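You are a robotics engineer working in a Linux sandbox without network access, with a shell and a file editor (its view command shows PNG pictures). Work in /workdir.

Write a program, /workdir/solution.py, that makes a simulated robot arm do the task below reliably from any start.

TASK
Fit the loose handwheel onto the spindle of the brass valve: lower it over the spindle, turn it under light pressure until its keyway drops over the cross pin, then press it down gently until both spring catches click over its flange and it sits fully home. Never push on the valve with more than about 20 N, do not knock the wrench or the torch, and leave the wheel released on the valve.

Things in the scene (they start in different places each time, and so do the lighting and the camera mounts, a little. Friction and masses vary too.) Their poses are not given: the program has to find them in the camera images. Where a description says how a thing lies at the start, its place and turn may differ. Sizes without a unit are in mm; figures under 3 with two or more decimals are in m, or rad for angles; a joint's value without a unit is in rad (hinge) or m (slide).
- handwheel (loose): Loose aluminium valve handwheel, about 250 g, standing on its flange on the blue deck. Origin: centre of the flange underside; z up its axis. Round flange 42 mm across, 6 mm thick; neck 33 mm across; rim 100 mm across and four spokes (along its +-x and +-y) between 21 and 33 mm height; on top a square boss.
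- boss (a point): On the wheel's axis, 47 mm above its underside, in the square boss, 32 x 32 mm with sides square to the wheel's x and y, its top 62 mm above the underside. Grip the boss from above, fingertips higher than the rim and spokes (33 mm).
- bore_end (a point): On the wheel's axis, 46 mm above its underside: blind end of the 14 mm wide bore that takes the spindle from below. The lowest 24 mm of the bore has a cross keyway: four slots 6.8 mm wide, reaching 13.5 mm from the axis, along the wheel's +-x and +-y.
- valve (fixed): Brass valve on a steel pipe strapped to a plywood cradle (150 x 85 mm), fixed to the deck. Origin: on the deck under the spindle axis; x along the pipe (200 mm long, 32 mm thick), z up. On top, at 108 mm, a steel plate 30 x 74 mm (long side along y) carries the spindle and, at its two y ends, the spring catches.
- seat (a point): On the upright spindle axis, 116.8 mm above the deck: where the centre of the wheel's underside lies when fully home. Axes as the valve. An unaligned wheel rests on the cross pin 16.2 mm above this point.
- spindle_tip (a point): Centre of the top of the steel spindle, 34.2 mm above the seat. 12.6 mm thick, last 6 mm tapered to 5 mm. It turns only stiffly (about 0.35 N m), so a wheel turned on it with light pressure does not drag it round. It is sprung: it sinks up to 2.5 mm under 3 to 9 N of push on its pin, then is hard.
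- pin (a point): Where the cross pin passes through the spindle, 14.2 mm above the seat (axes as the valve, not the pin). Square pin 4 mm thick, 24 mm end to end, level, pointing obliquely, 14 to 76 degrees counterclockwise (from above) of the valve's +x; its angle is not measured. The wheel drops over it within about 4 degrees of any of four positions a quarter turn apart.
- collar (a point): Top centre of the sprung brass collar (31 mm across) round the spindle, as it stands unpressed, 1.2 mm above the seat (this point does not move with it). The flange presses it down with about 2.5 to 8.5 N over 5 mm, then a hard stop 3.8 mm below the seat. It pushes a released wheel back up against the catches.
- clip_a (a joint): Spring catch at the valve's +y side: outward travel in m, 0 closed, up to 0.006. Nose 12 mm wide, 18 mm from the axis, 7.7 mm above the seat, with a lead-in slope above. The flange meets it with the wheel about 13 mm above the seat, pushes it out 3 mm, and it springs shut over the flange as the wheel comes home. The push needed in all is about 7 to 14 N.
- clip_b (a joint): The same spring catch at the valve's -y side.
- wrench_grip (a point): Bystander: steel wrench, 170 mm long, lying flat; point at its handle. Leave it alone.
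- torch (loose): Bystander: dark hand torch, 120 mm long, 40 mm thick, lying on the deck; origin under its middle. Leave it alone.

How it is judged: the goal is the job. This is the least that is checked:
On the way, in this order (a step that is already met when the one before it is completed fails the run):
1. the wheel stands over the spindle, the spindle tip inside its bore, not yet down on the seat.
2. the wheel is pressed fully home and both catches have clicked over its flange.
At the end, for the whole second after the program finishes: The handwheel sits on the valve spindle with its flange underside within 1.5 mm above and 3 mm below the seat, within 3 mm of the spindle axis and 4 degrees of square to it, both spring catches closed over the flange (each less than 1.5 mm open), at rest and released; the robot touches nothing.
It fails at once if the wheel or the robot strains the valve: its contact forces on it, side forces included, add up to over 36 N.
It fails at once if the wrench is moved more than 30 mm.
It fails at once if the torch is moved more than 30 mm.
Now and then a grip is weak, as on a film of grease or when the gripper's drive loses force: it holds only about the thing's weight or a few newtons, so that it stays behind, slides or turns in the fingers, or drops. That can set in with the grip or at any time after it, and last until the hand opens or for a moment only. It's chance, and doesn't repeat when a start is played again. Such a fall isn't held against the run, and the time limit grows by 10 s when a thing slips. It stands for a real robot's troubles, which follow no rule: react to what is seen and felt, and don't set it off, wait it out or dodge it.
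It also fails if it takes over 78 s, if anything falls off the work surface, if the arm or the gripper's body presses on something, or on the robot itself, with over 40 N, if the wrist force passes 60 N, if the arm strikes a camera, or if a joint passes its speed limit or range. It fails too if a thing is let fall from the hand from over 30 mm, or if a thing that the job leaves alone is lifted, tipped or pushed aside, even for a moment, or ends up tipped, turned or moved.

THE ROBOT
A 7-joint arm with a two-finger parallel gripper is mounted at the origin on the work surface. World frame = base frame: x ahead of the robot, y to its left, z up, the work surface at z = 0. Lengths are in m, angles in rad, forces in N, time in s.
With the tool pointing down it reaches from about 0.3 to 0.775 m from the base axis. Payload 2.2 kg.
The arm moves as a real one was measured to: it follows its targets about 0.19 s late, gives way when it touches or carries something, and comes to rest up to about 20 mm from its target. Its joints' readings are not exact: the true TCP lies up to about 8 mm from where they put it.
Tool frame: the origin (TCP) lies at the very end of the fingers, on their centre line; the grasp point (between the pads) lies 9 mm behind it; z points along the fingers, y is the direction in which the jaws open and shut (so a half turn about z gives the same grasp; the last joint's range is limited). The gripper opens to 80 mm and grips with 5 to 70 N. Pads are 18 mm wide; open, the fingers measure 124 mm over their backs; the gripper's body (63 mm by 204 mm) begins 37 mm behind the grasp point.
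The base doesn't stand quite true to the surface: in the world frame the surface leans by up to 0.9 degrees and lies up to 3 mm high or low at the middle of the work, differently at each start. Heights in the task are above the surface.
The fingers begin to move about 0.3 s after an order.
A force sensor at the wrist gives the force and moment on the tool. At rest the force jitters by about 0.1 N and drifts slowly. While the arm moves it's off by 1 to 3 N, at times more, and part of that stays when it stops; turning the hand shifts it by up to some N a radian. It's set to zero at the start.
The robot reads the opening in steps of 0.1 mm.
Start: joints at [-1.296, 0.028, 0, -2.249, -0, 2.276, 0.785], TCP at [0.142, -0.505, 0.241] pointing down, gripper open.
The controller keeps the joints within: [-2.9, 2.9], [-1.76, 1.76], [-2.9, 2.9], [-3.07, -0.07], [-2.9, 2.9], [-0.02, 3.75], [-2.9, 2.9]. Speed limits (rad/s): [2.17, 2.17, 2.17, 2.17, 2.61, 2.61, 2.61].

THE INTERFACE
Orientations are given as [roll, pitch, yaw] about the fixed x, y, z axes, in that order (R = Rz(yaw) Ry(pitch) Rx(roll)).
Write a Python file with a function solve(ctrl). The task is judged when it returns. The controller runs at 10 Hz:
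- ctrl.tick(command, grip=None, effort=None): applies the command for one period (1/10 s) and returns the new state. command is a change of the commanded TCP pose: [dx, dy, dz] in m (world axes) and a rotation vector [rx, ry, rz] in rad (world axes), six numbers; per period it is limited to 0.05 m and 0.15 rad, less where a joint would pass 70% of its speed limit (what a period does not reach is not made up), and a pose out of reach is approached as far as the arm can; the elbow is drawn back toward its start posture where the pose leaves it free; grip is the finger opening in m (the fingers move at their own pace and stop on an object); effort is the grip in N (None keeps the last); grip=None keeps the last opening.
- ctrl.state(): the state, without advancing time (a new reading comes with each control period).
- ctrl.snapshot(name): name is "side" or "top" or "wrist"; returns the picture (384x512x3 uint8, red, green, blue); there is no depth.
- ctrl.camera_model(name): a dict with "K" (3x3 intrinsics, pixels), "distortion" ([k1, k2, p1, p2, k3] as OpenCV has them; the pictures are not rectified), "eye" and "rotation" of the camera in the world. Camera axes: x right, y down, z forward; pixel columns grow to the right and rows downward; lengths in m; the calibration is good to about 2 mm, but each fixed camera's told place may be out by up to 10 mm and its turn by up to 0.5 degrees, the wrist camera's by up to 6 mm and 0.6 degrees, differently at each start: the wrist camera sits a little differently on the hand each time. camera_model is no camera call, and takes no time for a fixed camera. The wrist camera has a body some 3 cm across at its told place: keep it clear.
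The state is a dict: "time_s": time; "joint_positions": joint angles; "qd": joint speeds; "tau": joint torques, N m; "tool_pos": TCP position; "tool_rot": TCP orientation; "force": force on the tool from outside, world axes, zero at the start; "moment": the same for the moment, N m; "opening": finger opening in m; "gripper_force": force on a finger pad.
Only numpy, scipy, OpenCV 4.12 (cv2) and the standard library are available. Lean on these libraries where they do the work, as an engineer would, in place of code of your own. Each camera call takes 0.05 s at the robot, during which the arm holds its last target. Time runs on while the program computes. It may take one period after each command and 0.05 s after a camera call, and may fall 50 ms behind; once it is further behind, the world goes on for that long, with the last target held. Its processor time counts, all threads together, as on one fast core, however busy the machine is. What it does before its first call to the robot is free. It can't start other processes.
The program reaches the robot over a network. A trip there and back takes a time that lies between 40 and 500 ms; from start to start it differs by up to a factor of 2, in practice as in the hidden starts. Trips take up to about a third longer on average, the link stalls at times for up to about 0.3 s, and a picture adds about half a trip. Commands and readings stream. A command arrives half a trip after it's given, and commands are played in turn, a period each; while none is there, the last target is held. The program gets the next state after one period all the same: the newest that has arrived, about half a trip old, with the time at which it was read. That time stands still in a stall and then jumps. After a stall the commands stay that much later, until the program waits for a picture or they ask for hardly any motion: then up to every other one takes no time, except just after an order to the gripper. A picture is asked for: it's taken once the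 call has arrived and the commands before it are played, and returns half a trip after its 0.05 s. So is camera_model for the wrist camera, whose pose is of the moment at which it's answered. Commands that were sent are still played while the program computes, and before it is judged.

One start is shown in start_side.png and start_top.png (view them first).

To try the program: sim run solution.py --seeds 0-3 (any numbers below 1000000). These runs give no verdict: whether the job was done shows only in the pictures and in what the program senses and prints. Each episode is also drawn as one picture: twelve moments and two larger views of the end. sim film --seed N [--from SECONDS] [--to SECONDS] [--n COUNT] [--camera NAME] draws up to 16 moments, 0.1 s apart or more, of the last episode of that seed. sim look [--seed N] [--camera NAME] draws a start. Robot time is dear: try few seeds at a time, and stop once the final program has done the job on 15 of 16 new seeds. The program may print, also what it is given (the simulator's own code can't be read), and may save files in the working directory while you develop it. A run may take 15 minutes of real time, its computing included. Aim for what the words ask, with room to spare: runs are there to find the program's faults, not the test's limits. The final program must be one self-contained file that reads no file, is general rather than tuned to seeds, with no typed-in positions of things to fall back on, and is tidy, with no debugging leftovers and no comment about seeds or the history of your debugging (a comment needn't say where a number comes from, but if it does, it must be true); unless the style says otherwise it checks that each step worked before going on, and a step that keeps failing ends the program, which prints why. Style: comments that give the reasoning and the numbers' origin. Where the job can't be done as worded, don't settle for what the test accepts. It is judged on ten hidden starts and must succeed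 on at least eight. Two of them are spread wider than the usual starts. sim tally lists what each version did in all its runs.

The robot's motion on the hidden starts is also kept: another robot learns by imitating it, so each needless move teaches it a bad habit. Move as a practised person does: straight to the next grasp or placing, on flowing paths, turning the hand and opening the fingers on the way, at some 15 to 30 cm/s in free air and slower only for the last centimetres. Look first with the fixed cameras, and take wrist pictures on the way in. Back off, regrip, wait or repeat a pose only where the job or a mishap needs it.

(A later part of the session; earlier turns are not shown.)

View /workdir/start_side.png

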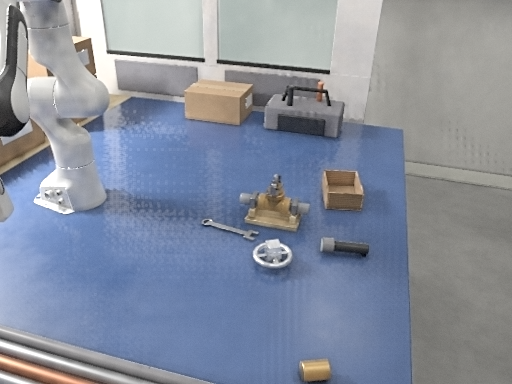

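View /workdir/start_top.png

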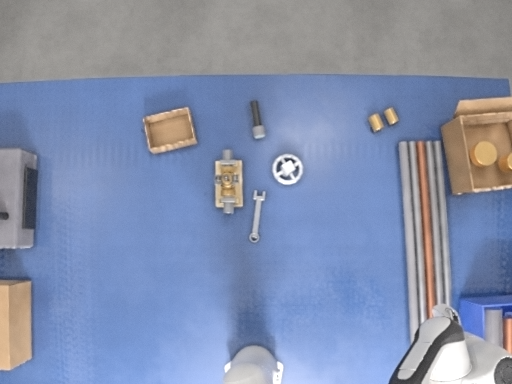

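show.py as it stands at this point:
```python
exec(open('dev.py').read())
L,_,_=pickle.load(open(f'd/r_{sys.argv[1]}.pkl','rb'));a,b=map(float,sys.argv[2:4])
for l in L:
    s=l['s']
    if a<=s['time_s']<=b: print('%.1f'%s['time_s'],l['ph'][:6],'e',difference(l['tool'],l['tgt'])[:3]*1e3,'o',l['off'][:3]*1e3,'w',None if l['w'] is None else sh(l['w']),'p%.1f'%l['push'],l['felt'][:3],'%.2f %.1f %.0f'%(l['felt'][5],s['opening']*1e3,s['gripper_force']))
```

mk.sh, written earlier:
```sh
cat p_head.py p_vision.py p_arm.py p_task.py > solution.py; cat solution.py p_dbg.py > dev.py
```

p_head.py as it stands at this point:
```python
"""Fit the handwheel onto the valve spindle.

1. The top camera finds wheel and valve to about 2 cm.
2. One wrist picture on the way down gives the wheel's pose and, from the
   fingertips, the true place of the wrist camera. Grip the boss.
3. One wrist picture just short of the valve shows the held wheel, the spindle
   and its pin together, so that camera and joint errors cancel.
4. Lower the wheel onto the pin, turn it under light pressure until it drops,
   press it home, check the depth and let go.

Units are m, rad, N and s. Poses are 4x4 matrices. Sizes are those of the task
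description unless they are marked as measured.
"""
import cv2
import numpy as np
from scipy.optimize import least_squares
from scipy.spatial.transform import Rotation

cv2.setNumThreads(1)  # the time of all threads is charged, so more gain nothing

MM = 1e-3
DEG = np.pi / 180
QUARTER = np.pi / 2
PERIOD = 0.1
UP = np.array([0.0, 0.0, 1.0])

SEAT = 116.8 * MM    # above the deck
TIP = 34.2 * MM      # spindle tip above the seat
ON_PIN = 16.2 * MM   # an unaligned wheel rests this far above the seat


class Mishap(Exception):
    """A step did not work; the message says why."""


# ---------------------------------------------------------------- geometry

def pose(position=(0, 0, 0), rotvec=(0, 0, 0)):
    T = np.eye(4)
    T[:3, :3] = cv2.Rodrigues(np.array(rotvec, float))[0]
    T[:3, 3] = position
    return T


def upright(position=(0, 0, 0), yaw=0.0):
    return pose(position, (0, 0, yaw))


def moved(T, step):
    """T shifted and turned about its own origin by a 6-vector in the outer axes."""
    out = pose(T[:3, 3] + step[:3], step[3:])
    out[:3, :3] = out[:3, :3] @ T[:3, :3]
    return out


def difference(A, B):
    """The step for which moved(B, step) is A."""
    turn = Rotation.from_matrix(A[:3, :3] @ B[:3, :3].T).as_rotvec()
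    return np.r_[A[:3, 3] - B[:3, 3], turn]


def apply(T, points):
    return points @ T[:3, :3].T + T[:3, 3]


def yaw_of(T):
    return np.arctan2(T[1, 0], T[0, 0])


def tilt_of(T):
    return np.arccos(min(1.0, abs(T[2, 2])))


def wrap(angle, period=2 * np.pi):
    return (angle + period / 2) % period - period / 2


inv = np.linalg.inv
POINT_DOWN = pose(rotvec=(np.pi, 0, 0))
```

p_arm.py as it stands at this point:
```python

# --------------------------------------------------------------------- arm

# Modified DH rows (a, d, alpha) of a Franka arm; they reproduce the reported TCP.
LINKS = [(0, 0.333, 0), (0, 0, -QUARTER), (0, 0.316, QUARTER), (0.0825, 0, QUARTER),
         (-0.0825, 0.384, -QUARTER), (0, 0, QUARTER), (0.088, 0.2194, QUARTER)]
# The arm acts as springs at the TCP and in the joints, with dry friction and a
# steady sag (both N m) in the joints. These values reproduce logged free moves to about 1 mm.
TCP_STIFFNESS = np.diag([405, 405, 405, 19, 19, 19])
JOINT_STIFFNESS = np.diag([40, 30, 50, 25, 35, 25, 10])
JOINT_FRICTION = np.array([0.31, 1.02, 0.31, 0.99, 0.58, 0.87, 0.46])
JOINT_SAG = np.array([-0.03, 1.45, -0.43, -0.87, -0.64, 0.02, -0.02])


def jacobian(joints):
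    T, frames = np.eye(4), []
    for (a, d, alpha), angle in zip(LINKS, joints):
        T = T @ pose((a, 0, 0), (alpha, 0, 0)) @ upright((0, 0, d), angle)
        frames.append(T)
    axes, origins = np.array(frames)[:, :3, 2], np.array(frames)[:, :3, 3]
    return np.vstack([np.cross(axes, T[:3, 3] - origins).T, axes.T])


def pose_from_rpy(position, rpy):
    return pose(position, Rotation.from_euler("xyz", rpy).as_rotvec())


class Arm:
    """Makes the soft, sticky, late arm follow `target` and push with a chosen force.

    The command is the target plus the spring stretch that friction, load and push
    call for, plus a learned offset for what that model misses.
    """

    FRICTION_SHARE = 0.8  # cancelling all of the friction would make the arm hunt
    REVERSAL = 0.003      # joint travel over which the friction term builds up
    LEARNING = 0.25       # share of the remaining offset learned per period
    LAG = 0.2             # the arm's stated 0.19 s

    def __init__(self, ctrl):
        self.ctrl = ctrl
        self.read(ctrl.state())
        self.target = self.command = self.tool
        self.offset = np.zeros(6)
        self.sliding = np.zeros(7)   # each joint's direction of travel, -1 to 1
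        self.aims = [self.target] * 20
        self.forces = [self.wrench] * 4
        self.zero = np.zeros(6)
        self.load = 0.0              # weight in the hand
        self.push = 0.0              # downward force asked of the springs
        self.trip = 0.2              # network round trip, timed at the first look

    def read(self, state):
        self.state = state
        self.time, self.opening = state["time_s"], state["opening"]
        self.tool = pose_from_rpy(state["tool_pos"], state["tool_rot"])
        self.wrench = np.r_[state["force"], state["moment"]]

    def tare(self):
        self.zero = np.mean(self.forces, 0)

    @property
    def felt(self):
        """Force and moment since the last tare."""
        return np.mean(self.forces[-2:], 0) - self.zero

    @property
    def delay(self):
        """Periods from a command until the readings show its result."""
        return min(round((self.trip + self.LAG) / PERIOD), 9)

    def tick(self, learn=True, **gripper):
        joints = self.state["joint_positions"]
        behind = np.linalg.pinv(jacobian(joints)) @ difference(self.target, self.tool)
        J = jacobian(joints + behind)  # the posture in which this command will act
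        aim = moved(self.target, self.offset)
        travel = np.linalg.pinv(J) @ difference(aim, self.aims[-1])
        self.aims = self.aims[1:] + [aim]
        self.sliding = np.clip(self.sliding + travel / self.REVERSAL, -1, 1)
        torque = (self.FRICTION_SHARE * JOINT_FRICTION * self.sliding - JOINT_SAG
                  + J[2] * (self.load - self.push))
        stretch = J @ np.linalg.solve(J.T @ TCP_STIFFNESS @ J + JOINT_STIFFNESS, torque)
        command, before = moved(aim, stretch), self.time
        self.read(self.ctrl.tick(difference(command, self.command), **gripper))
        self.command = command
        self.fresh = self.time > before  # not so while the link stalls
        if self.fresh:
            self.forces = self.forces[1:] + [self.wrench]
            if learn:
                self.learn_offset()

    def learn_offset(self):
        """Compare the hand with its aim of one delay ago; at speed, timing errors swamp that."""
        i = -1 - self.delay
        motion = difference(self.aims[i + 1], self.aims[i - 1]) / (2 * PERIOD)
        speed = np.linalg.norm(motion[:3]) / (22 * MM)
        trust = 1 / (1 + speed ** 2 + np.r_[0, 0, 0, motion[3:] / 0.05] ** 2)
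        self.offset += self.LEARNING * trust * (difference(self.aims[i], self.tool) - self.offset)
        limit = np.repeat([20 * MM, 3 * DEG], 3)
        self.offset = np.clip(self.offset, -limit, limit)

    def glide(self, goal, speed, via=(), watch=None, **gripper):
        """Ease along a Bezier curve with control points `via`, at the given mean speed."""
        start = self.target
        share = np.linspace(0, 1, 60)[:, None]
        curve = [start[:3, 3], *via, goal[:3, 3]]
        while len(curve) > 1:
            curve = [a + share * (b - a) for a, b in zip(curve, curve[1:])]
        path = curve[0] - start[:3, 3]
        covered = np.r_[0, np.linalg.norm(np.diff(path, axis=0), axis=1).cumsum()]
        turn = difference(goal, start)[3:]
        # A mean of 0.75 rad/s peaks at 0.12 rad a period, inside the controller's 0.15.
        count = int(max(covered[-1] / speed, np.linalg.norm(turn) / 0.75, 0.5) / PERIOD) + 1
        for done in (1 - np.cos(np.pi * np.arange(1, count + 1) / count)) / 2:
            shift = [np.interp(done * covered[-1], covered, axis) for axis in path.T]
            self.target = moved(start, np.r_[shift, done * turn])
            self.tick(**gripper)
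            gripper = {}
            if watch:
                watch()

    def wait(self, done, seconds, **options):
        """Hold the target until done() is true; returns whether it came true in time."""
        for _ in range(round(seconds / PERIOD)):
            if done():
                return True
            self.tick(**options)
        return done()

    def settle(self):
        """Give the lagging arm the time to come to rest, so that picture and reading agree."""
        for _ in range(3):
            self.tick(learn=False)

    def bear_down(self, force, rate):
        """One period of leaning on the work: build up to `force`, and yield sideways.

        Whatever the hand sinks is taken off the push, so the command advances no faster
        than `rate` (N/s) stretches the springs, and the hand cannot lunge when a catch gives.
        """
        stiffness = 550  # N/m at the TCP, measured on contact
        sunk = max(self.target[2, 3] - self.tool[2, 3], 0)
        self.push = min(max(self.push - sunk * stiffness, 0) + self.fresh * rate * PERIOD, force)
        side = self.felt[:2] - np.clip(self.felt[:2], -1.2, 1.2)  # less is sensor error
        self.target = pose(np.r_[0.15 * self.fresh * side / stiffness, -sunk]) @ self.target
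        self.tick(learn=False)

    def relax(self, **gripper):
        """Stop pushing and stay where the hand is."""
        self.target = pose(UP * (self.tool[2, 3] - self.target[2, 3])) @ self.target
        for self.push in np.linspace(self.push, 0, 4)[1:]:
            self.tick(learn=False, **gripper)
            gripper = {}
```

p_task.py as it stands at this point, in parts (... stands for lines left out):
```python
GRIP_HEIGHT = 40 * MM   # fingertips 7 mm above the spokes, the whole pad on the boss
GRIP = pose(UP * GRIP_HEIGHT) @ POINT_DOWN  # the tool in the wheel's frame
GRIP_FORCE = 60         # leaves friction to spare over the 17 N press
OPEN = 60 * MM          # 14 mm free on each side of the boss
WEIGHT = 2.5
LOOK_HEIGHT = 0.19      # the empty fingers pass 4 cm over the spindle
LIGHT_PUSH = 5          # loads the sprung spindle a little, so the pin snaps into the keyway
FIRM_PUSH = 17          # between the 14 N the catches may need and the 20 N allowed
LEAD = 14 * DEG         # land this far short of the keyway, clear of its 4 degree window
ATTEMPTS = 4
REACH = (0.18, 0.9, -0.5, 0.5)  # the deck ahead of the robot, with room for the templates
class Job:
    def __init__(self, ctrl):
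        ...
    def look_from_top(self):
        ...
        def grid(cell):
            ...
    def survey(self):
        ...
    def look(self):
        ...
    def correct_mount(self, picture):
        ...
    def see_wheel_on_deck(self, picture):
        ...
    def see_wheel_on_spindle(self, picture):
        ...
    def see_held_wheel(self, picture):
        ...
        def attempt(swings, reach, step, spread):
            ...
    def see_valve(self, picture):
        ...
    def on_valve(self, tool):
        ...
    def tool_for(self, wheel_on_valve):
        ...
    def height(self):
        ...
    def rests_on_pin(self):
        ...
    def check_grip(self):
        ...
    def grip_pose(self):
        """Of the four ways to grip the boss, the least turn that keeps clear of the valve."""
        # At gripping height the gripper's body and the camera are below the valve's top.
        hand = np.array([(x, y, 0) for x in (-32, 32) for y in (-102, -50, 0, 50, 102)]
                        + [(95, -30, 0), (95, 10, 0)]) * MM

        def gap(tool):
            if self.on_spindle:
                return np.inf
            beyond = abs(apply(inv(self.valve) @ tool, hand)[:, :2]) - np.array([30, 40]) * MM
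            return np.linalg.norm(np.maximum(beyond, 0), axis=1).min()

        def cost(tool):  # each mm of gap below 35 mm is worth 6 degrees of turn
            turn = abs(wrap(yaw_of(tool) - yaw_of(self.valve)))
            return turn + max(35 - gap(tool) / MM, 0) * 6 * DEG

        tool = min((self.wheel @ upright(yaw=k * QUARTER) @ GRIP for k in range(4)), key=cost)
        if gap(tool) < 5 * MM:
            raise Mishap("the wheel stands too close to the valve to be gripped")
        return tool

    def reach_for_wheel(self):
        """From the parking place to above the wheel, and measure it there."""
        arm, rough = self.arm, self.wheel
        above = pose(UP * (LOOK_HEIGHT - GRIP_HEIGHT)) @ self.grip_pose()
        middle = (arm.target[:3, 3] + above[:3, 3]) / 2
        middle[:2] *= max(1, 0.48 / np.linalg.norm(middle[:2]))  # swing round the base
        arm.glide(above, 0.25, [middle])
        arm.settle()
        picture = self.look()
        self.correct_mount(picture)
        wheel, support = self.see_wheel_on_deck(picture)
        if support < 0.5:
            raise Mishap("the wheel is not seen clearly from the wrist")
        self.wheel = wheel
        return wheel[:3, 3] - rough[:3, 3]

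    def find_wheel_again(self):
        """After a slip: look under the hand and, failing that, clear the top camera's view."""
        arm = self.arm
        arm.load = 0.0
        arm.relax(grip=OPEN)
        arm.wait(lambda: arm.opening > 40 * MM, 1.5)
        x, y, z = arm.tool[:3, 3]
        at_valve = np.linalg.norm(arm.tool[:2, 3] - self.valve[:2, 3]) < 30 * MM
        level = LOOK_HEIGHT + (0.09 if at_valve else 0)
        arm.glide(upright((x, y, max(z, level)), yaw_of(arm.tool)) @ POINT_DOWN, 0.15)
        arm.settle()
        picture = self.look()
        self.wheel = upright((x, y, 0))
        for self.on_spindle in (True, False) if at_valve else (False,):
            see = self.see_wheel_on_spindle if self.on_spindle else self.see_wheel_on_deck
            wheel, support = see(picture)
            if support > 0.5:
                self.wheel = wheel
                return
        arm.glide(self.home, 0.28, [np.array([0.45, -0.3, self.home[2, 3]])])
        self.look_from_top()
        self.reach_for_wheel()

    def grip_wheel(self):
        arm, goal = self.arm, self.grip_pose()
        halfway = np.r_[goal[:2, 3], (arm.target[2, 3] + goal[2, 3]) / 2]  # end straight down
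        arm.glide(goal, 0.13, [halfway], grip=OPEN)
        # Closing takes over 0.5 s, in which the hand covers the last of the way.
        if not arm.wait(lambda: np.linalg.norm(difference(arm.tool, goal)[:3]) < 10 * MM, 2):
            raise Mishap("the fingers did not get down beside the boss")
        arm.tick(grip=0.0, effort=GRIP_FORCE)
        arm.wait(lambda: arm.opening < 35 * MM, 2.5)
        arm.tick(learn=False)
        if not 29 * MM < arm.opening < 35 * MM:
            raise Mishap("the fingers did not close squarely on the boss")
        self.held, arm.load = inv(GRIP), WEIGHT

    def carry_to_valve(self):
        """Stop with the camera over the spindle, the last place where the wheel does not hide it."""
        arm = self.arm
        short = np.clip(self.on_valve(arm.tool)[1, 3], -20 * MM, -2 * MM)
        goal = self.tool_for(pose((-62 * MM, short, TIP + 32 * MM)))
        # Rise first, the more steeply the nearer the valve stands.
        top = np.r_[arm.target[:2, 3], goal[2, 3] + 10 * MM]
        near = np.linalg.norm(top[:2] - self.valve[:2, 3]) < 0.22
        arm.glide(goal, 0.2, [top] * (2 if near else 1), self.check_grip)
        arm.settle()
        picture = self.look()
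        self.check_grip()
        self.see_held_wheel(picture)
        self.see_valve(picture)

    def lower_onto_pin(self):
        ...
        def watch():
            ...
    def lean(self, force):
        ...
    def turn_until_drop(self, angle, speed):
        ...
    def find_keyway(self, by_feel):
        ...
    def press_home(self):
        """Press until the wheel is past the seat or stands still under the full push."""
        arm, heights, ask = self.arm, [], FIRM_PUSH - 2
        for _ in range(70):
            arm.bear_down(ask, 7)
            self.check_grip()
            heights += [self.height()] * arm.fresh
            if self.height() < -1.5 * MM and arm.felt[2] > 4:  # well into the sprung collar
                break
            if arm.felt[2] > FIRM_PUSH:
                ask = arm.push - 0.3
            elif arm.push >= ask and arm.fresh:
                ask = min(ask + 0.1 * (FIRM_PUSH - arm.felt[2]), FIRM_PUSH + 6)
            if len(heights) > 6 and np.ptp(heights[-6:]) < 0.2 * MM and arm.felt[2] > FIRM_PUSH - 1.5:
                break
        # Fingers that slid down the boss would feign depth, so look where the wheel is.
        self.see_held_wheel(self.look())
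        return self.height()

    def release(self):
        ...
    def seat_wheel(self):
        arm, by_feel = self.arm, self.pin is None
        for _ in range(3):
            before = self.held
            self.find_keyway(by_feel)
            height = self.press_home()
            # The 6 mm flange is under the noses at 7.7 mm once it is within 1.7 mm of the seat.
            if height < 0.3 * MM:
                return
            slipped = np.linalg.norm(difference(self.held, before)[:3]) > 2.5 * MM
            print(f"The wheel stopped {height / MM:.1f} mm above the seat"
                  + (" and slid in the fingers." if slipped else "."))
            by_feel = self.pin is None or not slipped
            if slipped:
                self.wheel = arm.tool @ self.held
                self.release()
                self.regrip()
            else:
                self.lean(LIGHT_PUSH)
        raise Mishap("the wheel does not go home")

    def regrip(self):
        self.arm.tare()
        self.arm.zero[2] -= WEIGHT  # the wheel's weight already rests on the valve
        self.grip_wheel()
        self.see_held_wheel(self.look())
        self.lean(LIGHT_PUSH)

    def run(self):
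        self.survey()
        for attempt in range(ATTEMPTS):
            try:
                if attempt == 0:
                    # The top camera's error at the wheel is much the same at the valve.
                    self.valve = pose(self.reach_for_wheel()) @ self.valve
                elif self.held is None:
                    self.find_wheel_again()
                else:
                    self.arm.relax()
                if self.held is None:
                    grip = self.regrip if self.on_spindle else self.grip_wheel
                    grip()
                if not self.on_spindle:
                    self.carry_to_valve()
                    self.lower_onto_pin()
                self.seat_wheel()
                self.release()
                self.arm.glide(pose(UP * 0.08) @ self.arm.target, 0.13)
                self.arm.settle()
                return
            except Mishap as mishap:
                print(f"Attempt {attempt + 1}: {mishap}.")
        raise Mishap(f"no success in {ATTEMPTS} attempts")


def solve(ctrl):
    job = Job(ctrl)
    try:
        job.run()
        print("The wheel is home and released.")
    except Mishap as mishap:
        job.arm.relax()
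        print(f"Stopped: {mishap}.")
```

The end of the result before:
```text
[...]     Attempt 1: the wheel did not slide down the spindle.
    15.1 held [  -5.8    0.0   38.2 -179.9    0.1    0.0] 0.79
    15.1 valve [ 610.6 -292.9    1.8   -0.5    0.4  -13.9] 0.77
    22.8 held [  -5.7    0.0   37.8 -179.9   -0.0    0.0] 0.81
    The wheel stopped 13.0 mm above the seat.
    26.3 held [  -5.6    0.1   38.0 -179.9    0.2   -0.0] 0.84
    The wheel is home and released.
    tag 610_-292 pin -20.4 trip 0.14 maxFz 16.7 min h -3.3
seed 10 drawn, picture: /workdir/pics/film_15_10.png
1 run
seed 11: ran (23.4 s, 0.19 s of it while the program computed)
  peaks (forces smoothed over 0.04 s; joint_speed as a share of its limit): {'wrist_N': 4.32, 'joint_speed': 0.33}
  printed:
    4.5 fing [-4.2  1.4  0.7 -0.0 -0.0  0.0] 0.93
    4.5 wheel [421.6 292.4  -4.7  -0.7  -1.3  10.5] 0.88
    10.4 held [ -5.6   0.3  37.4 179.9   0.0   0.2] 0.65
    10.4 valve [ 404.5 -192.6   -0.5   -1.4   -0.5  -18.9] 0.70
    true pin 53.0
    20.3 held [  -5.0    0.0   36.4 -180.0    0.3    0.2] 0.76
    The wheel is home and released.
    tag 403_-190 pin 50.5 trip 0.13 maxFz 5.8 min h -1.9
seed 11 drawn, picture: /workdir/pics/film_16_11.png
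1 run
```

```bash
cd /workdir; python3 show.py 544_-206 6.9 10 | cut -c1-12,55-; sim film --seed 8 --from 7.5 --to 9.5 --n 16 --camera side
```

View /workdir/pics/film_13_8.png

```text
6.9 carry_ e64.8  386.3 -118.6   -0.6   -0.2   20.4] p0.0 [ 3.8  1.0 -1.1] -0.02 32.2 59
7.0 carry_ e[  64.7  386.4 -118.4   -0.5   -0.2   20.0] p0.0 [ 3.6  1.3 -2.5] -0.03 32.2 59
7.1 carry_ e[  65.6  386.9 -116.8   -0.4   -0.3   19.7] p0.0 [ 3.3  1.7 -2.9] -0.02 32.2 59
7.2 carry_ e[  67.4  387.7 -112.5   -0.4   -0.7   19.4] p0.0 [ 3.2  1.4 -2.9] -0.03 32.2 59
7.3 carry_ e[  68.4  387.6 -105.1   -0.4   -0.8   19.0] p0.0 [ 4.1  1.4 -3.7] -0.03 32.2 59
7.4 carry_ e[ 68.9 386.4 -94.1  -0.3  -0.8  18.7] p0.0 [ 2.6  1.4 -3.6] -0.03 32.2 59
7.5 carry_ e[ 69.1 383.5 -79.2  -0.3  -0.7  18.6] p0.0 [ 3.6  2.3 -1.7] -0.02 32.2 59
7.6 carry_ e[ 68.4 378.1 -61.3  -0.4  -0.7  18.1] p0.0 [ 3.6  2.0 -2.5] -0.02 32.2 59
7.7 carry_ e[ 66.5 369.1 -41.3  -0.5  -0.7  17.3] p0.0 [ 3.5  2.6 -2.7] -0.02 32.2 59
7.8 carry_ e[ 62.9 354.8 -20.8  -0.6  -0.7  16.4] p0.0 [ 4.1  2.9 -1.3] -0.02 32.2 59
7.9 carry_ e[ 57.5 335.0  -1.2  -0.6  -0.7  15.3] p0.0 [ 3.8  2.0 -2.6] -0.02 32.2 59
8.0 carry_ e[ 50.4 310.6  16.2  -0.7  -0.7  14.1] p0.0 [3.4 2.1 0.7] -0.03 33.8 0
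8.1 carry_ e[ 42.5 283.1  32.3  -0.8  -0.9  12.8] p0.0 [3.0 2.3 1.1] -0.03 35.8 0
8.2 carry_ e[ 33.0 253.9  45.9  -0.8  -1.0  11.5] p0.0 [ 2.9 -0.2  1.4] -0.03 35.9 0
8.3 carry_ e2.4 224.2  56.1  -0.8  -1.1  10.2] p0.0 [4.6 0.9 1.1] -0.02 36.0 0
8.4 carry_ e1.3 194.6  63.2  -0.8  -1.2   8.9] p0.0 [3.9 0.7 0.0] -0.04 34.3 0
8.5 carry_ e0.4 165.6  68.1  -0.8  -1.2   7.6] p0.0 [ 2.6  1.0 -0.8] -0.03 26.0 0
8.6 find_w ee p0.0 [3.4 0.7 1.7] -0.04 16.1 0
8.7 find_w ee p0.0 [3.9 0.6 0.0] -0.04 6.2 0
8.8 find_w e0.0 [ 3.0 -0.2  0.2] -0.04 0.7 0
8.9 find_w ee p0.0 [ 3.3 -0.4 -0.4] -0.05 0.5 0
9.0 find_w ee p0.0 [3.4 0.1 0.1] -0.04 2.1 0
9.1 find_w ee p0.0 [3.3 0.3 0.2] -0.03 10.5 0
9.2 find_w ee p0.0 [ 3.1  0.6 -0.0] -0.03 20.3 0
9.3 find_w ee p0.0 [3.3 0.9 0.4] -0.04 30.3 0
9.4 find_w e0.0 [3.7 0.7 0.1] -0.03 40.2 0
9.5 find_w e0.0 [ 2.9  1.3 -0.0] -0.03 50.3 0
9.6 find_w e0.0 [ 3.6  0.9 -0.1] -0.03 58.3 0
9.7 find_w ee p0.0 [ 3.2  0.6 -0.1] -0.03 59.8 0
9.8 find_w ee p0.0 [3.5 0.6 0.3] -0.03 60.0 0
9.9 find_w ee p0.0 [3.4 0.5 0.2] -0.04 60.0 0
10.0 find_w ne p0.0 [ 3.3  0.6 -0.1] -0.04 60.0 0
picture: /workdir/pics/part_0_8.png
```

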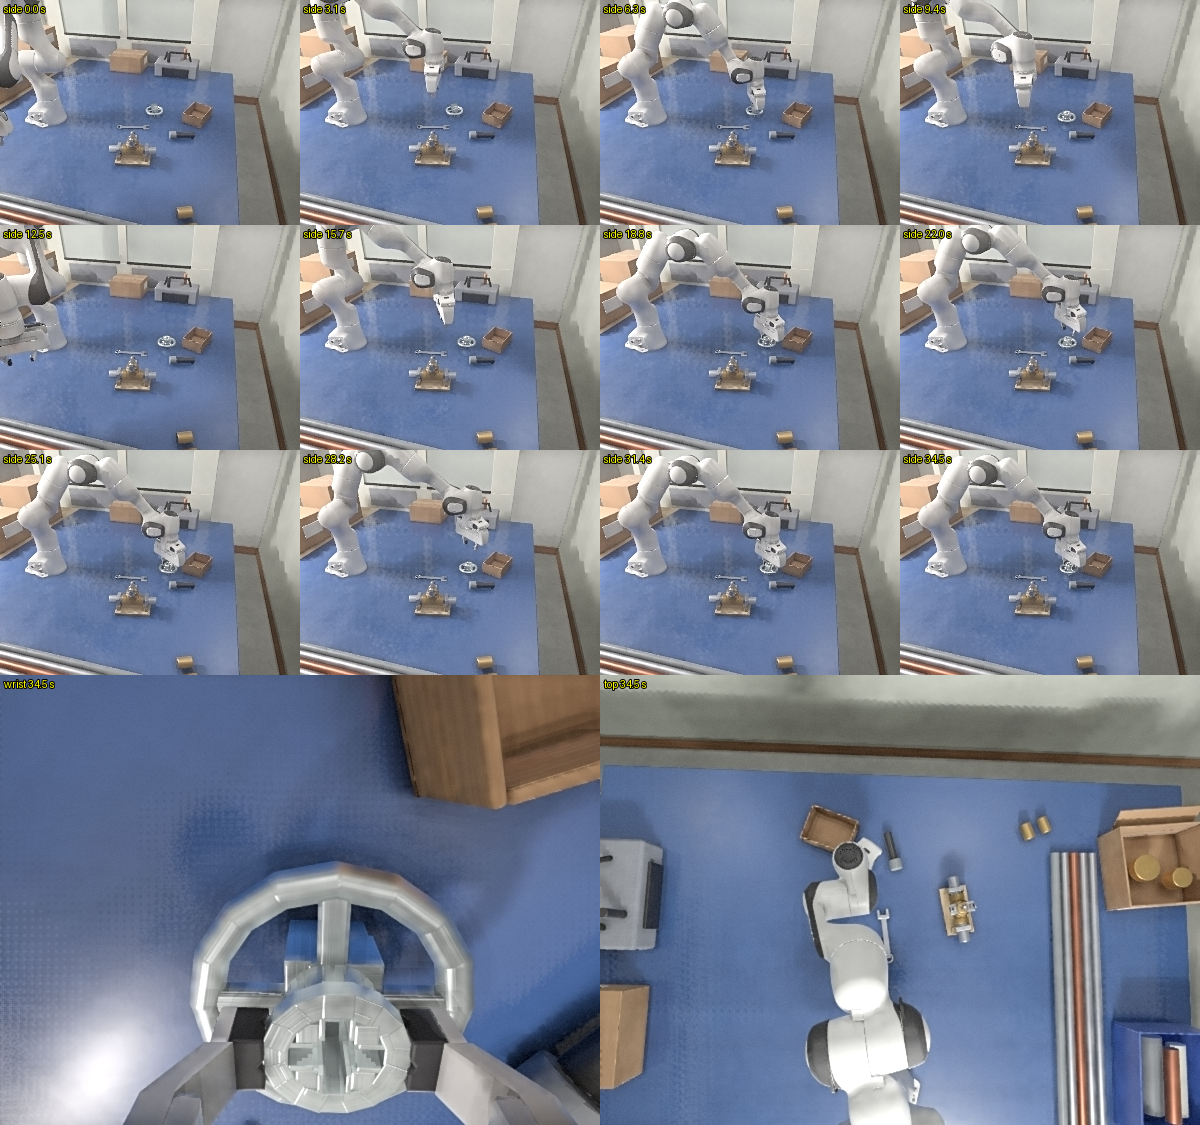

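```bash
cd /workdir; cat > sub.py <<'E'
def sub(f,*pairs):
    s=open(f).read()
    for a,b in pairs:
        if isinstance(a,tuple):
            i=s.index(a[0]);j=s.index(a[1],i);s=s[:i]+b+s[j:]
        else:
            assert s.count(a)==1,a;s=s.replace(a,b)
    open(f,'w').write(s)
E
python3 - <<'E'
from sub import sub
sub('p_head.py',('''the message says why."""
''','''the message says why."""


class DeadEnd(Exception):
    """A state that another attempt cannot mend."""
'''))
sub('p_arm.py',("for _ in range(3):\n            self.tick(learn=False)","for _ in range(4):\n            self.tick(learn=False)"))
sub('p_task.py',
('raise Mishap("the wheel stands too close','raise DeadEnd("the wheel stands too close'),
(("        arm.tick(grip=0.0, effort","    def carry_to_valve"),'''        if not self.close_fingers():  # a feeble grip would drop the wheel on the way
            self.release()
            if not self.close_fingers():
                raise Mishap("the fingers do not grip firmly")
        if abs(arm.opening - 42 * MM) < 2 * MM:
            self.release()
            raise DeadEnd("the fingers met the flange, so the wheel lies upside down")
        if abs(arm.opening - 32 * MM) > 3 * MM:
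            raise Mishap("the fingers did not close squarely on the boss")
        self.held, arm.load = inv(GRIP), WEIGHT

    def close_fingers(self):
        """Close, and return whether the pads press firmly."""
        arm = self.arm

        def firm():
            return arm.state["gripper_force"] > 0.7 * GRIP_FORCE

        arm.tick(grip=0.0, effort=GRIP_FORCE)
        arm.wait(lambda: arm.opening < 35 * MM or firm(), 2)
        arm.tick(learn=False)
        return arm.wait(firm, 0.6, learn=False)

'''),
("    except Mishap as mishap:\n        job.arm.relax()\n        print(f\"Stopped: {mishap}.\")","    except (Mishap, DeadEnd) as reason:\n        job.arm.relax()\n        print(f\"Stopped: {reason}.\")"))
E
sh mk.sh
mkf(){ (cat dev.py; cat) > f_$1.py; }
mkf stay <<'E'
_c=Job.carry_to_valve;_t=Arm.tick;S={'n':0}
def c(j):
    if S['n']==0: j.arm.tick(grip=.037);j.arm.settle();S['n']=1
    _c(j)
def tk(a,learn=True,**g):
    if S['n']==1 and a.tool[2,3]>.05: S['n']=2;g=dict(grip=0.)
    _t(a,learn,**g)
Arm.tick=tk;Job.carry_to_valve=c
_p=Job.press_home
def p(j):
    if S['n']==2: S['n']=3;j.arm.tick(learn=False,grip=.036)
    return _p(j)
Job.press_home=p
E
mkf lost <<'E'
_s=Job.seat_wheel;S={'n':0}
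def s(j):
    if not S['n']: S['n']=1;j.held=None;raise Mishap('injected loss')
    _s(j)
Job.seat_wheel=s
E
sim run f_stay.py --seeds 10; sim run f_lost.py --seeds 12
```

```text
seed 10: ran (26.76 s, 0.21 s of it while the program computed)
  peaks (forces smoothed over 0.04 s; joint_speed as a share of its limit): {'wrist_N': 4.15, 'joint_speed': 0.28}
  printed:
    4.3 fing [-3.0 -3.4  1.9  0.0 -0.0 -0.0] 0.78
    4.3 wheel [473.0 158.9   5.4  -0.4  -0.4  65.5] 0.92
    Attempt 1: the wheel slipped out of the fingers.
    10.5 wheel [471.2 159.2   4.6   0.1  -0.4  66.0] 0.89
    16.5 held [  -1.8   -0.1   45.6 -179.9    0.4    0.3] 0.65
    16.5 valve [ 611.6 -292.2    2.5   -0.3    0.4  -14.0] 0.83
    23.6 held [  -1.3    1.0   36.7 -180.0   -0.1    0.6] 0.71
    The wheel is home and released.
    tag 611_-292 pin 72.5 trip 0.14 maxFz 5.0 min h -5.6
seed 10 drawn, picture: /workdir/pics/film_17_10.png
1 run
seed 12: ran (26.29 s, 0.33 s of it while the program computed)
  peaks (forces smoothed over 0.04 s; joint_speed as a share of its limit): {'wrist_N': 5.09, 'joint_speed': 0.4}
  printed:
    3.7 fing [ 3.0 -0.3 -4.1  0.0  0.0  0.0] 0.77
    3.7 wheel [ 595.7 -166.7    5.7   -1.3    0.1   32.1] 0.81
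    9.8 held [  -4.5   -0.1   38.9 -179.7   -0.0    0.4] 0.68
    9.8 valve [576.2 180.9   3.3   0.0  -0.6 -13.3] 0.71
    Attempt 1: injected loss.
    15.7 wheel [576.0 180.2 135.1  -0.9  -0.1  38.7] 0.78
    18.0 held [ -1.7   0.6  38.5 179.8  -0.2   0.2] 0.61
    18.0 held [ -2.6   0.4  37.4 179.8  -1.7   0.0] 0.73
    23.1 held [ -1.9   0.5  37.9 179.8  -0.5   0.5] 0.72
    The wheel is home and released.
    tag 576_180 pin 67.5 trip 0.14 maxFz 6.7 min h -3.6
seed 12 drawn, picture: /workdir/pics/film_18_12.png
1 run
```

```bash
cd /workdir; python3 show.py 611_-292 10.5 13.2 | cut -c1-70;python3 show.py 611_-292 21.5 24.2; python3 show.py 576_180 17.6 23.2 | cut -c1-12,45-
```

```text
10.6 grip_w e [ 1.9 -2.1 14.3] o [ -1.3   0.8 -20.0] w None p0.0 [ 0.1
10.7 grip_w e [ 2.8 -6.6 18.6] o [ -1.6   0.9 -20.0] w None p0.0 [ 0.0
10.8 grip_w e [  4.2 -13.7  25.6] o [ -1.8   1.0 -20.0] w None p0.0 [ 
10.9 grip_w e [  5.0 -22.1  34.3] o [ -1.8   1.0 -20.0] w None p0.0 [-
11.0 grip_w e [  5.0 -30.0  42.6] o [ -1.8   1.1 -20.0] w None p0.0 [ 
11.1 grip_w e [  4.7 -36.1  50.3] o [ -1.7   1.1 -20.0] w None p0.0 [ 
11.2 grip_w e [  3.9 -39.0  57.2] o [ -1.7   1.1 -20.0] w None p0.0 [ 
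11.3 grip_w e [  2.6 -38.0  63.1] o [ -1.7   1.2 -20.0] w None p0.0 [ 
11.4 grip_w e [  1.1 -33.4  67.3] o [ -1.7   1.2 -20.0] w None p0.0 [-
11.5 grip_w e [ -0.5 -26.5  68.6] o [ -1.7   1.2 -20.0] w None p0.0 [ 
11.6 grip_w e [ -2.1 -18.9  66.2] o [ -1.7   1.2 -20.0] w None p0.0 [ 
11.7 grip_w e [ -4.3 -12.2  59.2] o [ -1.6   1.2 -20.0] w None p0.0 [-
11.8 grip_w e [-6.3 -6.8 48.6] o [ -1.6   1.3 -20.0] w None p0.0 [-0.1
11.9 grip_w e [-7.6 -2.8 35.2] o [ -1.5   1.3 -20.0] w None p0.0 [-0.4
12.0 grip_w e [-8.0 -0.4 22.2] o [ -1.4   1.3 -20.0] w None p0.0 [ 0.2
12.1 grip_w e [-7.7  0.4 12.3] o [ -1.0   1.3 -20.0] w None p0.0 [ 0.0
12.2 grip_w e [-6.9  0.4  6.3] o [  0.3   1.2 -20.0] w None p0.0 [ 0.3
12.3 close_ e [-5.9  0.2  3.9] o [  1.3   1.1 -20.0] w None p0.0 [-0.0
12.4 close_ e [-4.9  0.3  4.1] o [  1.8   1.1 -20.0] w None p0.0 [-0.0
12.5 close_ e [-3.9  0.5  4.6] o [  2.1   1.0 -20.0] w None p0.0 [-0.0
12.6 close_ e [-3.1  0.6  5.0] o [  2.3   0.9 -20.0] w None p0.0 [ 0.1
12.7 close_ e [-2.3  0.5  5.4] o [  2.6   0.9 -20.0] w None p0.0 [ 0.4
12.8 close_ e [-1.5  0.4  5.7] o [  2.8   0.8 -20.0] w None p0.0 [ 0.3
12.9 close_ e [-1.2  0.3  5.8] o [  2.9   0.8 -20.0] w None p0.0 [ 0.2
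13.0 close_ e [-0.8  0.4  6.0] o [  2.9   0.8 -20.0] w None p0.0 [-0.5
13.1 close_ e [-0.7  0.4  6.0] o [  2.9   0.8 -20.0] w None p0.0 [-0.8
13.2 carry_ e [-0.7  0.4  4.2] o [  3.1   0.7 -20.0] w [-251.7  391.9 
21.6 press_ e [-0.5  0.1  0.1] o [  1.8   0.8 -20.0] w [ -0.9   0.2  12.1   0.0   0.5 -18.0] p7.2 [ 0.1 -0.1  2.3] 0.01 35.5 0
21.7 press_ e [-0.4  0.3 -0.1] o [  1.8   0.8 -20.0] w [ -0.8   0.4  11.9   0.0   0.5 -18.0] p7.9 [-0.1  0.1  2.7] 0.01 35.9 0
21.8 press_ e [-0.6  0.4 -0.6] o [  1.8   0.8 -20.0] w [ -1.0   0.5  11.2   0.0   0.6 -18.0] p8.5 [ 0.1 -0.1  2.3] 0.01 36.0 0
21.9 press_ e [-0.8  0.5 -1.2] o [  1.8   0.8 -20.0] w [ -1.3   0.5  10.0   0.0   0.6 -18.0] p8.8 [-0.3 -0.2  2.8] 0.01 36.0 0
22.0 press_ e [-1.0  0.5 -1.4] o [  1.8   0.8 -20.0] w [ -1.5   0.5   8.6   0.0   0.7 -18.0] p8.9 [-0.0 -0.3  2.7] 0.02 36.0 0
22.1 press_ e [-1.1  0.6 -1.4] o [  1.8   0.8 -20.0] w [ -1.7   0.6   7.2   0.0   0.7 -18.0] p8.8 [-0.2 -0.4  2.6] 0.01 36.0 0
22.2 press_ e [-1.2  0.6 -1.4] o [  1.8   0.8 -20.0] w [ -1.8   0.6   5.8   0.0   0.8 -18.0] p8.7 [ 0.4 -0.6  2.7] 0.02 36.0 0
22.3 press_ e [-1.2  0.6 -1.3] o [  1.8   0.8 -20.0] w [ -1.9   0.6   4.4   0.0   0.8 -18.0] p8.6 [ 0.2 -0.4  2.8] 0.01 36.0 0
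22.4 press_ e [-1.3  0.6 -1.3] o [  1.8   0.8 -20.0] w [ -1.9   0.6   3.1   0.0   0.8 -18.0] p8.6 [-0.1 -0.2  3.0] 0.01 36.0 0
22.5 press_ e [-1.3  0.6 -1.3] o [  1.8   0.8 -20.0] w [ -1.9   0.6   1.8   0.0   0.8 -18.0] p8.6 [ 0.1 -0.3  2.6] 0.02 36.0 0
22.6 press_ e [-1.3  0.6 -1.3] o [  1.8   0.8 -20.0] w [ -1.8   0.6   0.5   0.0   0.8 -18.0] p8.6 [ 0.1 -0.4  2.5] 0.02 36.0 0
22.7 press_ e [-1.3  0.6 -1.3] o [  1.8   0.8 -20.0] w [ -1.8   0.6  -0.8  -0.0   0.8 -18.0] p8.5 [ 0.0 -0.1  2.6] 0.01 36.0 0
22.8 press_ e [-1.3  0.6 -1.3] o [  1.8   0.8 -20.0] w [ -1.8   0.6  -2.1  -0.0   0.8 -18.0] p8.5 [ 0.1 -0.1  2.9] 0.02 36.0 0
22.9 press_ e [-1.1  0.6 -1.1] o [  1.8   0.8 -20.0] w [ -1.7   0.7  -3.2   0.0   0.8 -18.0] p8.5 [-0.1  0.1  2.9] 0.01 36.0 0
23.0 press_ e [-0.9  0.8 -0.9] o [  1.8   0.8 -20.0] w [ -1.4   0.9  -4.1   0.0   0.7 -18.0] p8.6 [0.1 0.1 3.6] 0.00 36.0 0
23.1 press_ e [-0.7  0.8 -0.5] o [  1.8   0.8 -20.0] w [ -1.2   0.9  -4.6   0.0   0.7 -18.0] p8.8 [0.1 0.2 3.8] 0.01 36.0 1
23.2 press_ e [-0.6  0.7 -0.4] o [  1.8   0.8 -20.0] w [ -1.1   0.9  -5.0   0.0   0.7 -18.0] p9.2 [ 0.1 -0.1  4.2] 0.01 36.0 1
23.3 press_ e [-0.6  0.7 -0.6] o [  1.8   0.8 -20.0] w [ -1.1   0.9  -5.6   0.0   0.6 -18.0] p9.7 [-0.1 -0.1  4.2] 0.01 36.0 1
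23.7 releas e [-1.7  1.0 -2.2] o [  1.8   0.8 -20.0] w [ -2.0  -0.3  -4.8  -0.2   1.4 -18.2] p6.5 [0.3 0.4 2.6] 0.01 36.0 0
23.8 releas e [-1.7  1.0 -2.6] o [  1.8   0.8 -20.0] w [ -2.0  -0.3  -5.1  -0.2   1.4 -18.2] p3.2 [-0.3  0.2  3.9] 0.01 36.0 1
23.9 releas e [-1.6  0.9 -2.5] o [  1.8   0.8 -20.0] w [ -1.9  -0.4  -5.1  -0.2   1.4 -18.2] p0.0 [-0.1  0.0  3.6] 0.01 36.0 1
24.0 releas e [-1.1  0.7 -2.3] o [  1.8   0.8 -20.0] w None p0.0 [-0.2  0.4  3.0] 0.00 36.0 0
24.1 releas e [-0.3  0.3 -2.0] o [  1.8   0.8 -20.0] w None p0.0 [-0.0 -0.0  2.3] 0.02 36.8 0
24.2 releas e [ 0.3  0.0 -0.9] o [  1.8   0.8 -20.0] w None p0.0 [0.3 0.0 2.2] 0.01 44.5 0
17.7 close_  1.9] w None p0.0 [0.3 0.1 0.2] -0.00 31.9 60
18.2 lean e .9] w [ -1.2   1.9  16.0  -0.4   1.3 -37.9] p1.2 [0.3 0.3 0.1] 0.01 31.9 60
18.3 lean e .9] w [ -1.1   1.8  16.0  -0.4   1.3 -37.9] p2.4 [0.3 0.2 0.2] -0.00 31.9 60
18.4 lean e .9] w [ -1.2   1.8  15.9  -0.4   1.3 -37.9] p3.6 [0.3 0.2 0.1] -0.00 31.9 60
18.5 lean e  w [ -1.1   1.8  16.0  -0.4   1.3 -37.9] p4.8 [ 0.0  0.3 -0.0] 0.00 31.9 60
18.6 lean e .9] w [ -1.2   1.8  15.9  -0.4   1.3 -37.9] p5.0 [0.2 0.2 0.6] -0.00 31.9 60
18.7 lean e .9] w [ -1.3   1.7  15.8  -0.5   1.3 -37.9] p5.0 [0.7 0.1 1.2] -0.00 31.9 60
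18.8 lean e .9] w [ -1.4   1.4  15.5  -0.5   1.3 -37.9] p5.4 [0.8 0.4 1.5] -0.01 31.9 60
18.9 lean e .9] w [ -1.4   1.4  15.4  -0.5   1.3 -37.9] p5.4 [0.6 0.3 1.8] 0.00 31.9 60
19.0 lean e .9] w [ -1.4   1.4  15.4  -0.5   1.3 -37.9] p5.4 [0.8 0.4 2.1] 0.00 31.9 60
19.1 lean e .9] w [ -1.4   1.4  15.3  -0.5   1.3 -37.9] p5.8 [0.8 0.4 2.2] -0.00 31.9 60
19.2 lean e .9] w [ -1.5   1.4  15.2  -0.5   1.3 -37.9] p6.2 [0.9 0.4 2.4] 0.01 31.9 60
19.3 lean e .9] w [ -1.5   1.4  15.2  -0.5   1.3 -37.9] p6.6 [0.8 0.4 2.5] 0.00 31.9 60
19.4 lean e .9] w [ -1.5   1.4  15.1  -0.4   1.3 -37.9] p7.0 [1.0 0.5 2.5] 0.00 31.9 60
19.5 lean e .9] w [ -1.5   1.4  15.1  -0.4   1.3 -37.9] p7.4 [1.0 0.6 2.7] 0.00 31.9 60
19.6 lean e .9] w [ -1.5   1.4  14.9  -0.4   1.3 -37.9] p7.8 [1.1 0.7 2.8] 0.01 31.9 60
19.7 lean e .9] w [ -1.5   1.4  14.8  -0.4   1.2 -37.9] p8.2 [1.2 0.7 3.1] 0.00 31.9 60
19.8 lean e .9] w [ -1.5   1.3  14.7  -0.4   1.2 -37.9] p8.6 [1.2 0.7 3.3] 0.01 31.9 60
19.9 lean e .9] w [ -1.5   1.3  14.5  -0.4   1.2 -37.9] p9.0 [1.1 0.6 3.8] 0.00 31.9 60
20.0 lean e .9] w [ -1.5   1.3  14.2  -0.4   1.2 -37.9] p9.0 [1.0 0.7 4.3] 0.00 31.9 60
20.1 lean e .9] w [ -1.5   1.3  14.0  -0.4   1.2 -37.9] p9.0 [1.0 0.8 4.9] 0.01 31.9 60
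20.2 lean e .9] w [ -1.5   1.3  13.9  -0.4   1.2 -37.9] p9.0 [0.9 0.6 5.3] 0.01 31.9 60
20.3 lean e .9] w [ -1.5   1.3  13.7  -0.4   1.2 -37.9] p9.0 [0.8 0.5 5.7] 0.00 31.9 60
20.4 lean e .9] w [ -1.5   1.3  13.6  -0.4   1.2 -37.9] p9.0 [0.8 0.5 5.8] 0.00 31.9 60
20.5 turn_u  1.9] w [ -1.5   1.3  13.5  -0.4   1.2 -37.9] p9.0 [1.0 0.6 5.9] 0.00 31.9 60
20.6 turn_u  1.9] w [ -1.5   1.3  13.5  -0.4   1.2 -37.9] p9.0 [0.7 0.7 5.8] 0.01 31.9 60
20.7 turn_u  1.9] w [ -1.5   1.4  13.4  -0.4   1.2 -37.9] p9.0 [0.6 0.5 6.0] 0.01 31.9 60
20.8 turn_u  1.9] w [ -1.4   1.3  13.4  -0.4   1.2 -37.5] p9.0 [0.5 0.2 5.8] -0.01 31.9 60
20.9 turn_u  1.9] w [ -1.4   1.3  13.4  -0.4   1.2 -36.4] p9.0 [0.4 0.1 5.9] -0.01 31.9 60
21.0 turn_u  1.9] w [ -1.4   1.3  13.3  -0.4   1.2 -35.2] p9.0 [0.5 0.3 6.2] -0.01 31.9 60
21.1 turn_u  1.9] w [ -1.4   1.3  13.3  -0.4   1.2 -33.8] p9.0 [0.0 0.2 6.5] -0.01 31.9 60
21.2 turn_u  1.9] w [ -1.3   1.3  13.2  -0.4   1.2 -32.4] p9.0 [0.1 0.1 6.2] -0.01 31.9 60
21.3 turn_u  1.9] w [ -1.2   1.3  13.1  -0.3   1.2 -31.0] p9.0 [ 0.3 -0.1  5.8] 0.00 31.9 60
21.4 turn_u  1.9] w [ -1.0   1.2  13.0  -0.3   1.2 -29.6] p9.0 [1.1 1.1 2.2] 0.01 31.9 60
21.5 turn_u  1.9] w [ -2.2   0.8  10.0  -0.4   1.2 -28.2] p9.0 [1.2 0.4 1.8] 0.00 31.9 60
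21.6 press_  1.9] w [ -2.3   0.8   7.1  -0.5   1.3 -26.8] p8.0 [0.6 0.1 1.0] 0.00 31.9 60
21.7 press_  1.9] w [ -2.4   0.8   4.6  -0.5   1.3 -25.4] p7.2 [1.3 0.4 0.0] -0.00 31.9 60
21.8 press_  1.9] w [ -2.4   0.8   2.4  -0.5   1.4 -24.1] p6.5 [1.0 0.6 0.1] 0.01 31.9 60
21.9 press_  1.9] w [ -2.6   0.8   0.4  -0.5   1.4 -23.5] p5.9 [ 1.1  0.5 -0.4] -0.01 31.9 60
22.0 press_  1.9] w [ -2.4   0.9  -0.4  -0.5   1.4 -23.3] p5.6 [-0.5  0.4  2.4] -0.01 31.9 60
22.1 press_  1.9] w [ -2.4   0.9  -0.4  -0.5   1.4 -23.3] p5.9 [-0.4  0.4  2.4] -0.02 31.9 60
22.2 press_  1.9] w [ -2.3   0.9  -0.4  -0.5   1.4 -23.3] p6.5 [-1.0  0.3  3.6] -0.01 31.9 60
22.3 press_  1.9] w [ -2.3   1.0  -0.6  -0.4   1.3 -23.3] p7.2 [-1.0  0.3  4.0] -0.01 31.9 60
22.4 press_  1.9] w [ -2.4   1.0  -0.8  -0.4   1.3 -23.3] p7.8 [-1.0  0.3  4.0] -0.00 31.9 60
22.5 press_  1.9] w [ -2.4   1.0  -1.0  -0.4   1.3 -23.3] p8.4 [-0.8  0.3  4.3] -0.02 31.9 60
22.6 press_  1.9] w [ -2.4   1.0  -1.3  -0.3   1.3 -23.3] p9.0 [-0.4  0.2  4.5] -0.01 31.9 60
22.7 press_  1.9] w [ -2.4   0.9  -1.5  -0.3   1.3 -23.3] p9.6 [-0.4  0.5  4.5] -0.01 31.9 60
22.8 press_  1.9] w [ -2.5   1.0  -1.8  -0.3   1.2 -23.3] p10.1 [-0.6  0.3  5.1] -0.01 31.9 60
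```

```bash
cd /workdir; python3 - <<'E'
from sub import sub
sub('p_arm.py',
(("        command, before = moved","        self.fresh = self.time"),'''        step = difference(moved(aim, stretch), self.command)
        # The controller drops whatever passes 0.05 m or 0.15 rad, so never ask for that much.
        step /= max(1, np.linalg.norm(step[:3]) / 0.046, np.linalg.norm(step[3:]) / 0.14)
        self.command, before = moved(self.command, step), self.time
        self.read(self.ctrl.tick(step, **gripper))
'''),
(("    def relax","            self.tick(learn=False, **gripper)"),'''    def relax(self, **gripper):
        """Take the push off."""
        for push in np.linspace(self.push, 0, 4)[1:]:
            self.push = push
'''),
("        self.trip = 0.2 ","        self.fresh = True            # whether the last period brought a new reading\n        self.trip = 0.2 "))
sub('p_task.py',
("        x, y, z = arm.tool[:3, 3]\n        at_valve = np.linalg.norm(arm.tool[:2, 3] - self.valve[:2, 3]) < 30 * MM\n        level = LOOK_HEIGHT + (0.09 if at_valve else 0)\n        arm.glide(upright((x, y, max(z, level)), yaw_of(arm.tool)) @ POINT_DOWN, 0.15)\n",
 "        x, y, z = arm.target[:3, 3]\n        at_valve = np.linalg.norm([x, y] - self.valve[:2, 3]) < 30 * MM\n        level = LOOK_HEIGHT + (0.09 if at_valve else 0)\n        arm.glide(upright((x, y, max(z, level)), yaw_of(arm.target)) @ POINT_DOWN, 0.15)\n"),
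(("        for self.on_spindle in","        arm.glide(self.home"),'''        for on_spindle in (True, False) if at_valve else (False,):
            see = self.see_wheel_on_spindle if on_spindle else self.see_wheel_on_deck
            wheel, support = see(picture)
            self.on_spindle = on_spindle
            if support > 0.5:
                self.wheel = wheel
                return
'''),
("arm.glide(self.home, 0.28, [np.array([0.45, -0.3, self.home[2, 3]])])","self.swing_to(self.home)"),
(("    def reach_for_wheel","        arm.settle()\n        picture = self.look()\n        self.correct"),'''    def swing_to(self, goal):
        """A long free move, bowed outward where a straight one would come near the base."""
        middle = (self.arm.target[:3, 3] + goal[:3, 3]) / 2
        middle[:2] *= max(1, 0.48 / np.linalg.norm(middle[:2]))
        self.arm.glide(goal, 0.25, [middle])

    def reach_for_wheel(self):
        """Go above the wheel and measure it there; returns the top camera's error."""
        arm, rough = self.arm, self.wheel
        self.swing_to(pose(UP * (LOOK_HEIGHT - GRIP_HEIGHT)) @ self.grip_pose())
'''),
("        arm.wait(lambda: arm.opening < 35 * MM or firm(), 2)\n","""        arm.wait(lambda: arm.opening < 52 * MM, 2)
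        arm.tare()  # the hand has come to rest and touches nothing yet
        arm.wait(lambda: arm.opening < 35 * MM or firm(), 1)
"""),
("        self.arm.tare()\n        self.arm.zero[2] -= WEIGHT  # the wheel's weight already rests on the valve\n        self.grip_wheel()\n",
 '        """Take hold of a wheel that is on the spindle."""\n        self.grip_wheel()\n        self.arm.zero[2] -= WEIGHT  # its weight already rests on the valve\n'),
("arm.felt[2] > 4:","arm.felt[2] > 4.5:"),
("            if height < 0.3 * MM:\n                return\n","            if height < 0.3 * MM:\n                print(f\"Pressed to {height / MM:+.1f} mm from the seat with {arm.felt[2]:.0f} N.\")\n                return\n"))
s=open('p_head.py').read();i=s.index('def tilt_of');j=s.index('def wrap');open('p_head.py','w').write(s[:i]+s[j:])
E
sh mk.sh
(cat dev.py; cat <<'E'
_c=Job.carry_to_valve;_t=Arm.tick;S={'n':0}
def c(j):
    if S['n']==0: j.arm.tick(grip=.037);j.arm.settle();S['n']=1
    _c(j)
def tk(a,learn=True,**g):
    if S['n']==1 and a.tool[2,3]>.05: S['n']=2;g=dict(grip=0.)
    _t(a,learn,**g)
Arm.tick=tk;Job.carry_to_valve=c
_p=Job.press_home;_k=Job.find_keyway
def k(j,b):
    if S['n']!=2:_k(j,b)
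def p(j):
    if S['n']==2: S['n']=3;j.arm.tick(learn=False,grip=.034)
    return _p(j)
Job.press_home=p;Job.find_keyway=k
_s=Job.seat_wheel
def s(j):
    _s(j);a=j.arm
    for i in range(30):
        a.push-=.9;a.tick(learn=False)
        if i%3==0 or a.felt[2]<-5:print('tug %.1f mm %.1f N'%(j.height()*1e3,a.felt[2]))
        if a.felt[2]<-5:break
Job.seat_wheel=s
E
) > f_stay.py; sim run f_stay.py --seeds 13
```

```text
seed 13: ran (46.38 s, 0.47 s of it while the program computed)
  peaks (forces smoothed over 0.04 s; joint_speed as a share of its limit): {'wrist_N': 13.16, 'joint_speed': 0.33}
  printed:
    3.7 fing [ 0.6  2.9 -3.8 -0.0  0.0  0.0] 0.95
    3.7 wheel [589.0 -39.8   0.5  -1.2   0.4  56.1] 0.88
    Attempt 1: the wheel slipped out of the fingers.
    10.0 wheel [585.9 -41.6 -13.7  -0.1  -0.1  51.6] 0.39
    10.0 wheel [580.1 -46.9 -21.7 -17.9  -8.9  52.4] 0.39
    16.4 fing [-0.0 -0.1 -0.1 -0.0  0.0  0.0] 0.85
    16.4 wheel [587.7 -40.8   0.6  -1.2   0.2  53.8] 0.90
    21.8 held [ -5.9   0.4  36.8 179.9   0.0  -0.1] 0.78
    21.8 valve [410.8 235.4   3.9   0.3  -0.3  -9.6] 0.83
    28.7 held [  -5.9    0.3   34.4 -179.9   -0.1    1.0] 0.72
    The wheel stopped 10.3 mm above the seat.
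    31.5 held [  -5.9    0.2   34.3 -179.9   -0.1    1.1] 0.71
    The wheel stopped 10.5 mm above the seat.
    35.3 held [ -5.8   0.3  33.1 179.6  -0.1   0.7] 0.76
    The wheel stopped 11.7 mm above the seat.
    Attempt 2: the wheel does not go home.
    40.1 held [ -5.7  -0.2  32.1 179.8   0.1  -0.0] 0.62
    40.1 held [ -5.3  -0.2  32.4 179.8   0.7  -0.1] 0.65
    Pressed to -2.7 mm from the seat with 5 N.
    tug -2.9 mm 6.1 N
    tug -2.8 mm 6.9 N
    tug -2.7 mm 6.8 N
    tug -2.1 mm 6.1 N
    tug -0.7 mm 4.5 N
    tug 1.5 mm 2.9 N
    tug 4.8 mm 2.4 N
    tug 7.6 mm 2.2 N
    tug 10.2 mm 1.3 N
    tug 12.5 mm 0.7 N
    The wheel is home and released.
    tag 410_235 pin 75.0 trip 0.11 maxFz 16.3 min h -2.4
seed 13 drawn, picture: /workdir/pics/film_19_13.png
1 run
```

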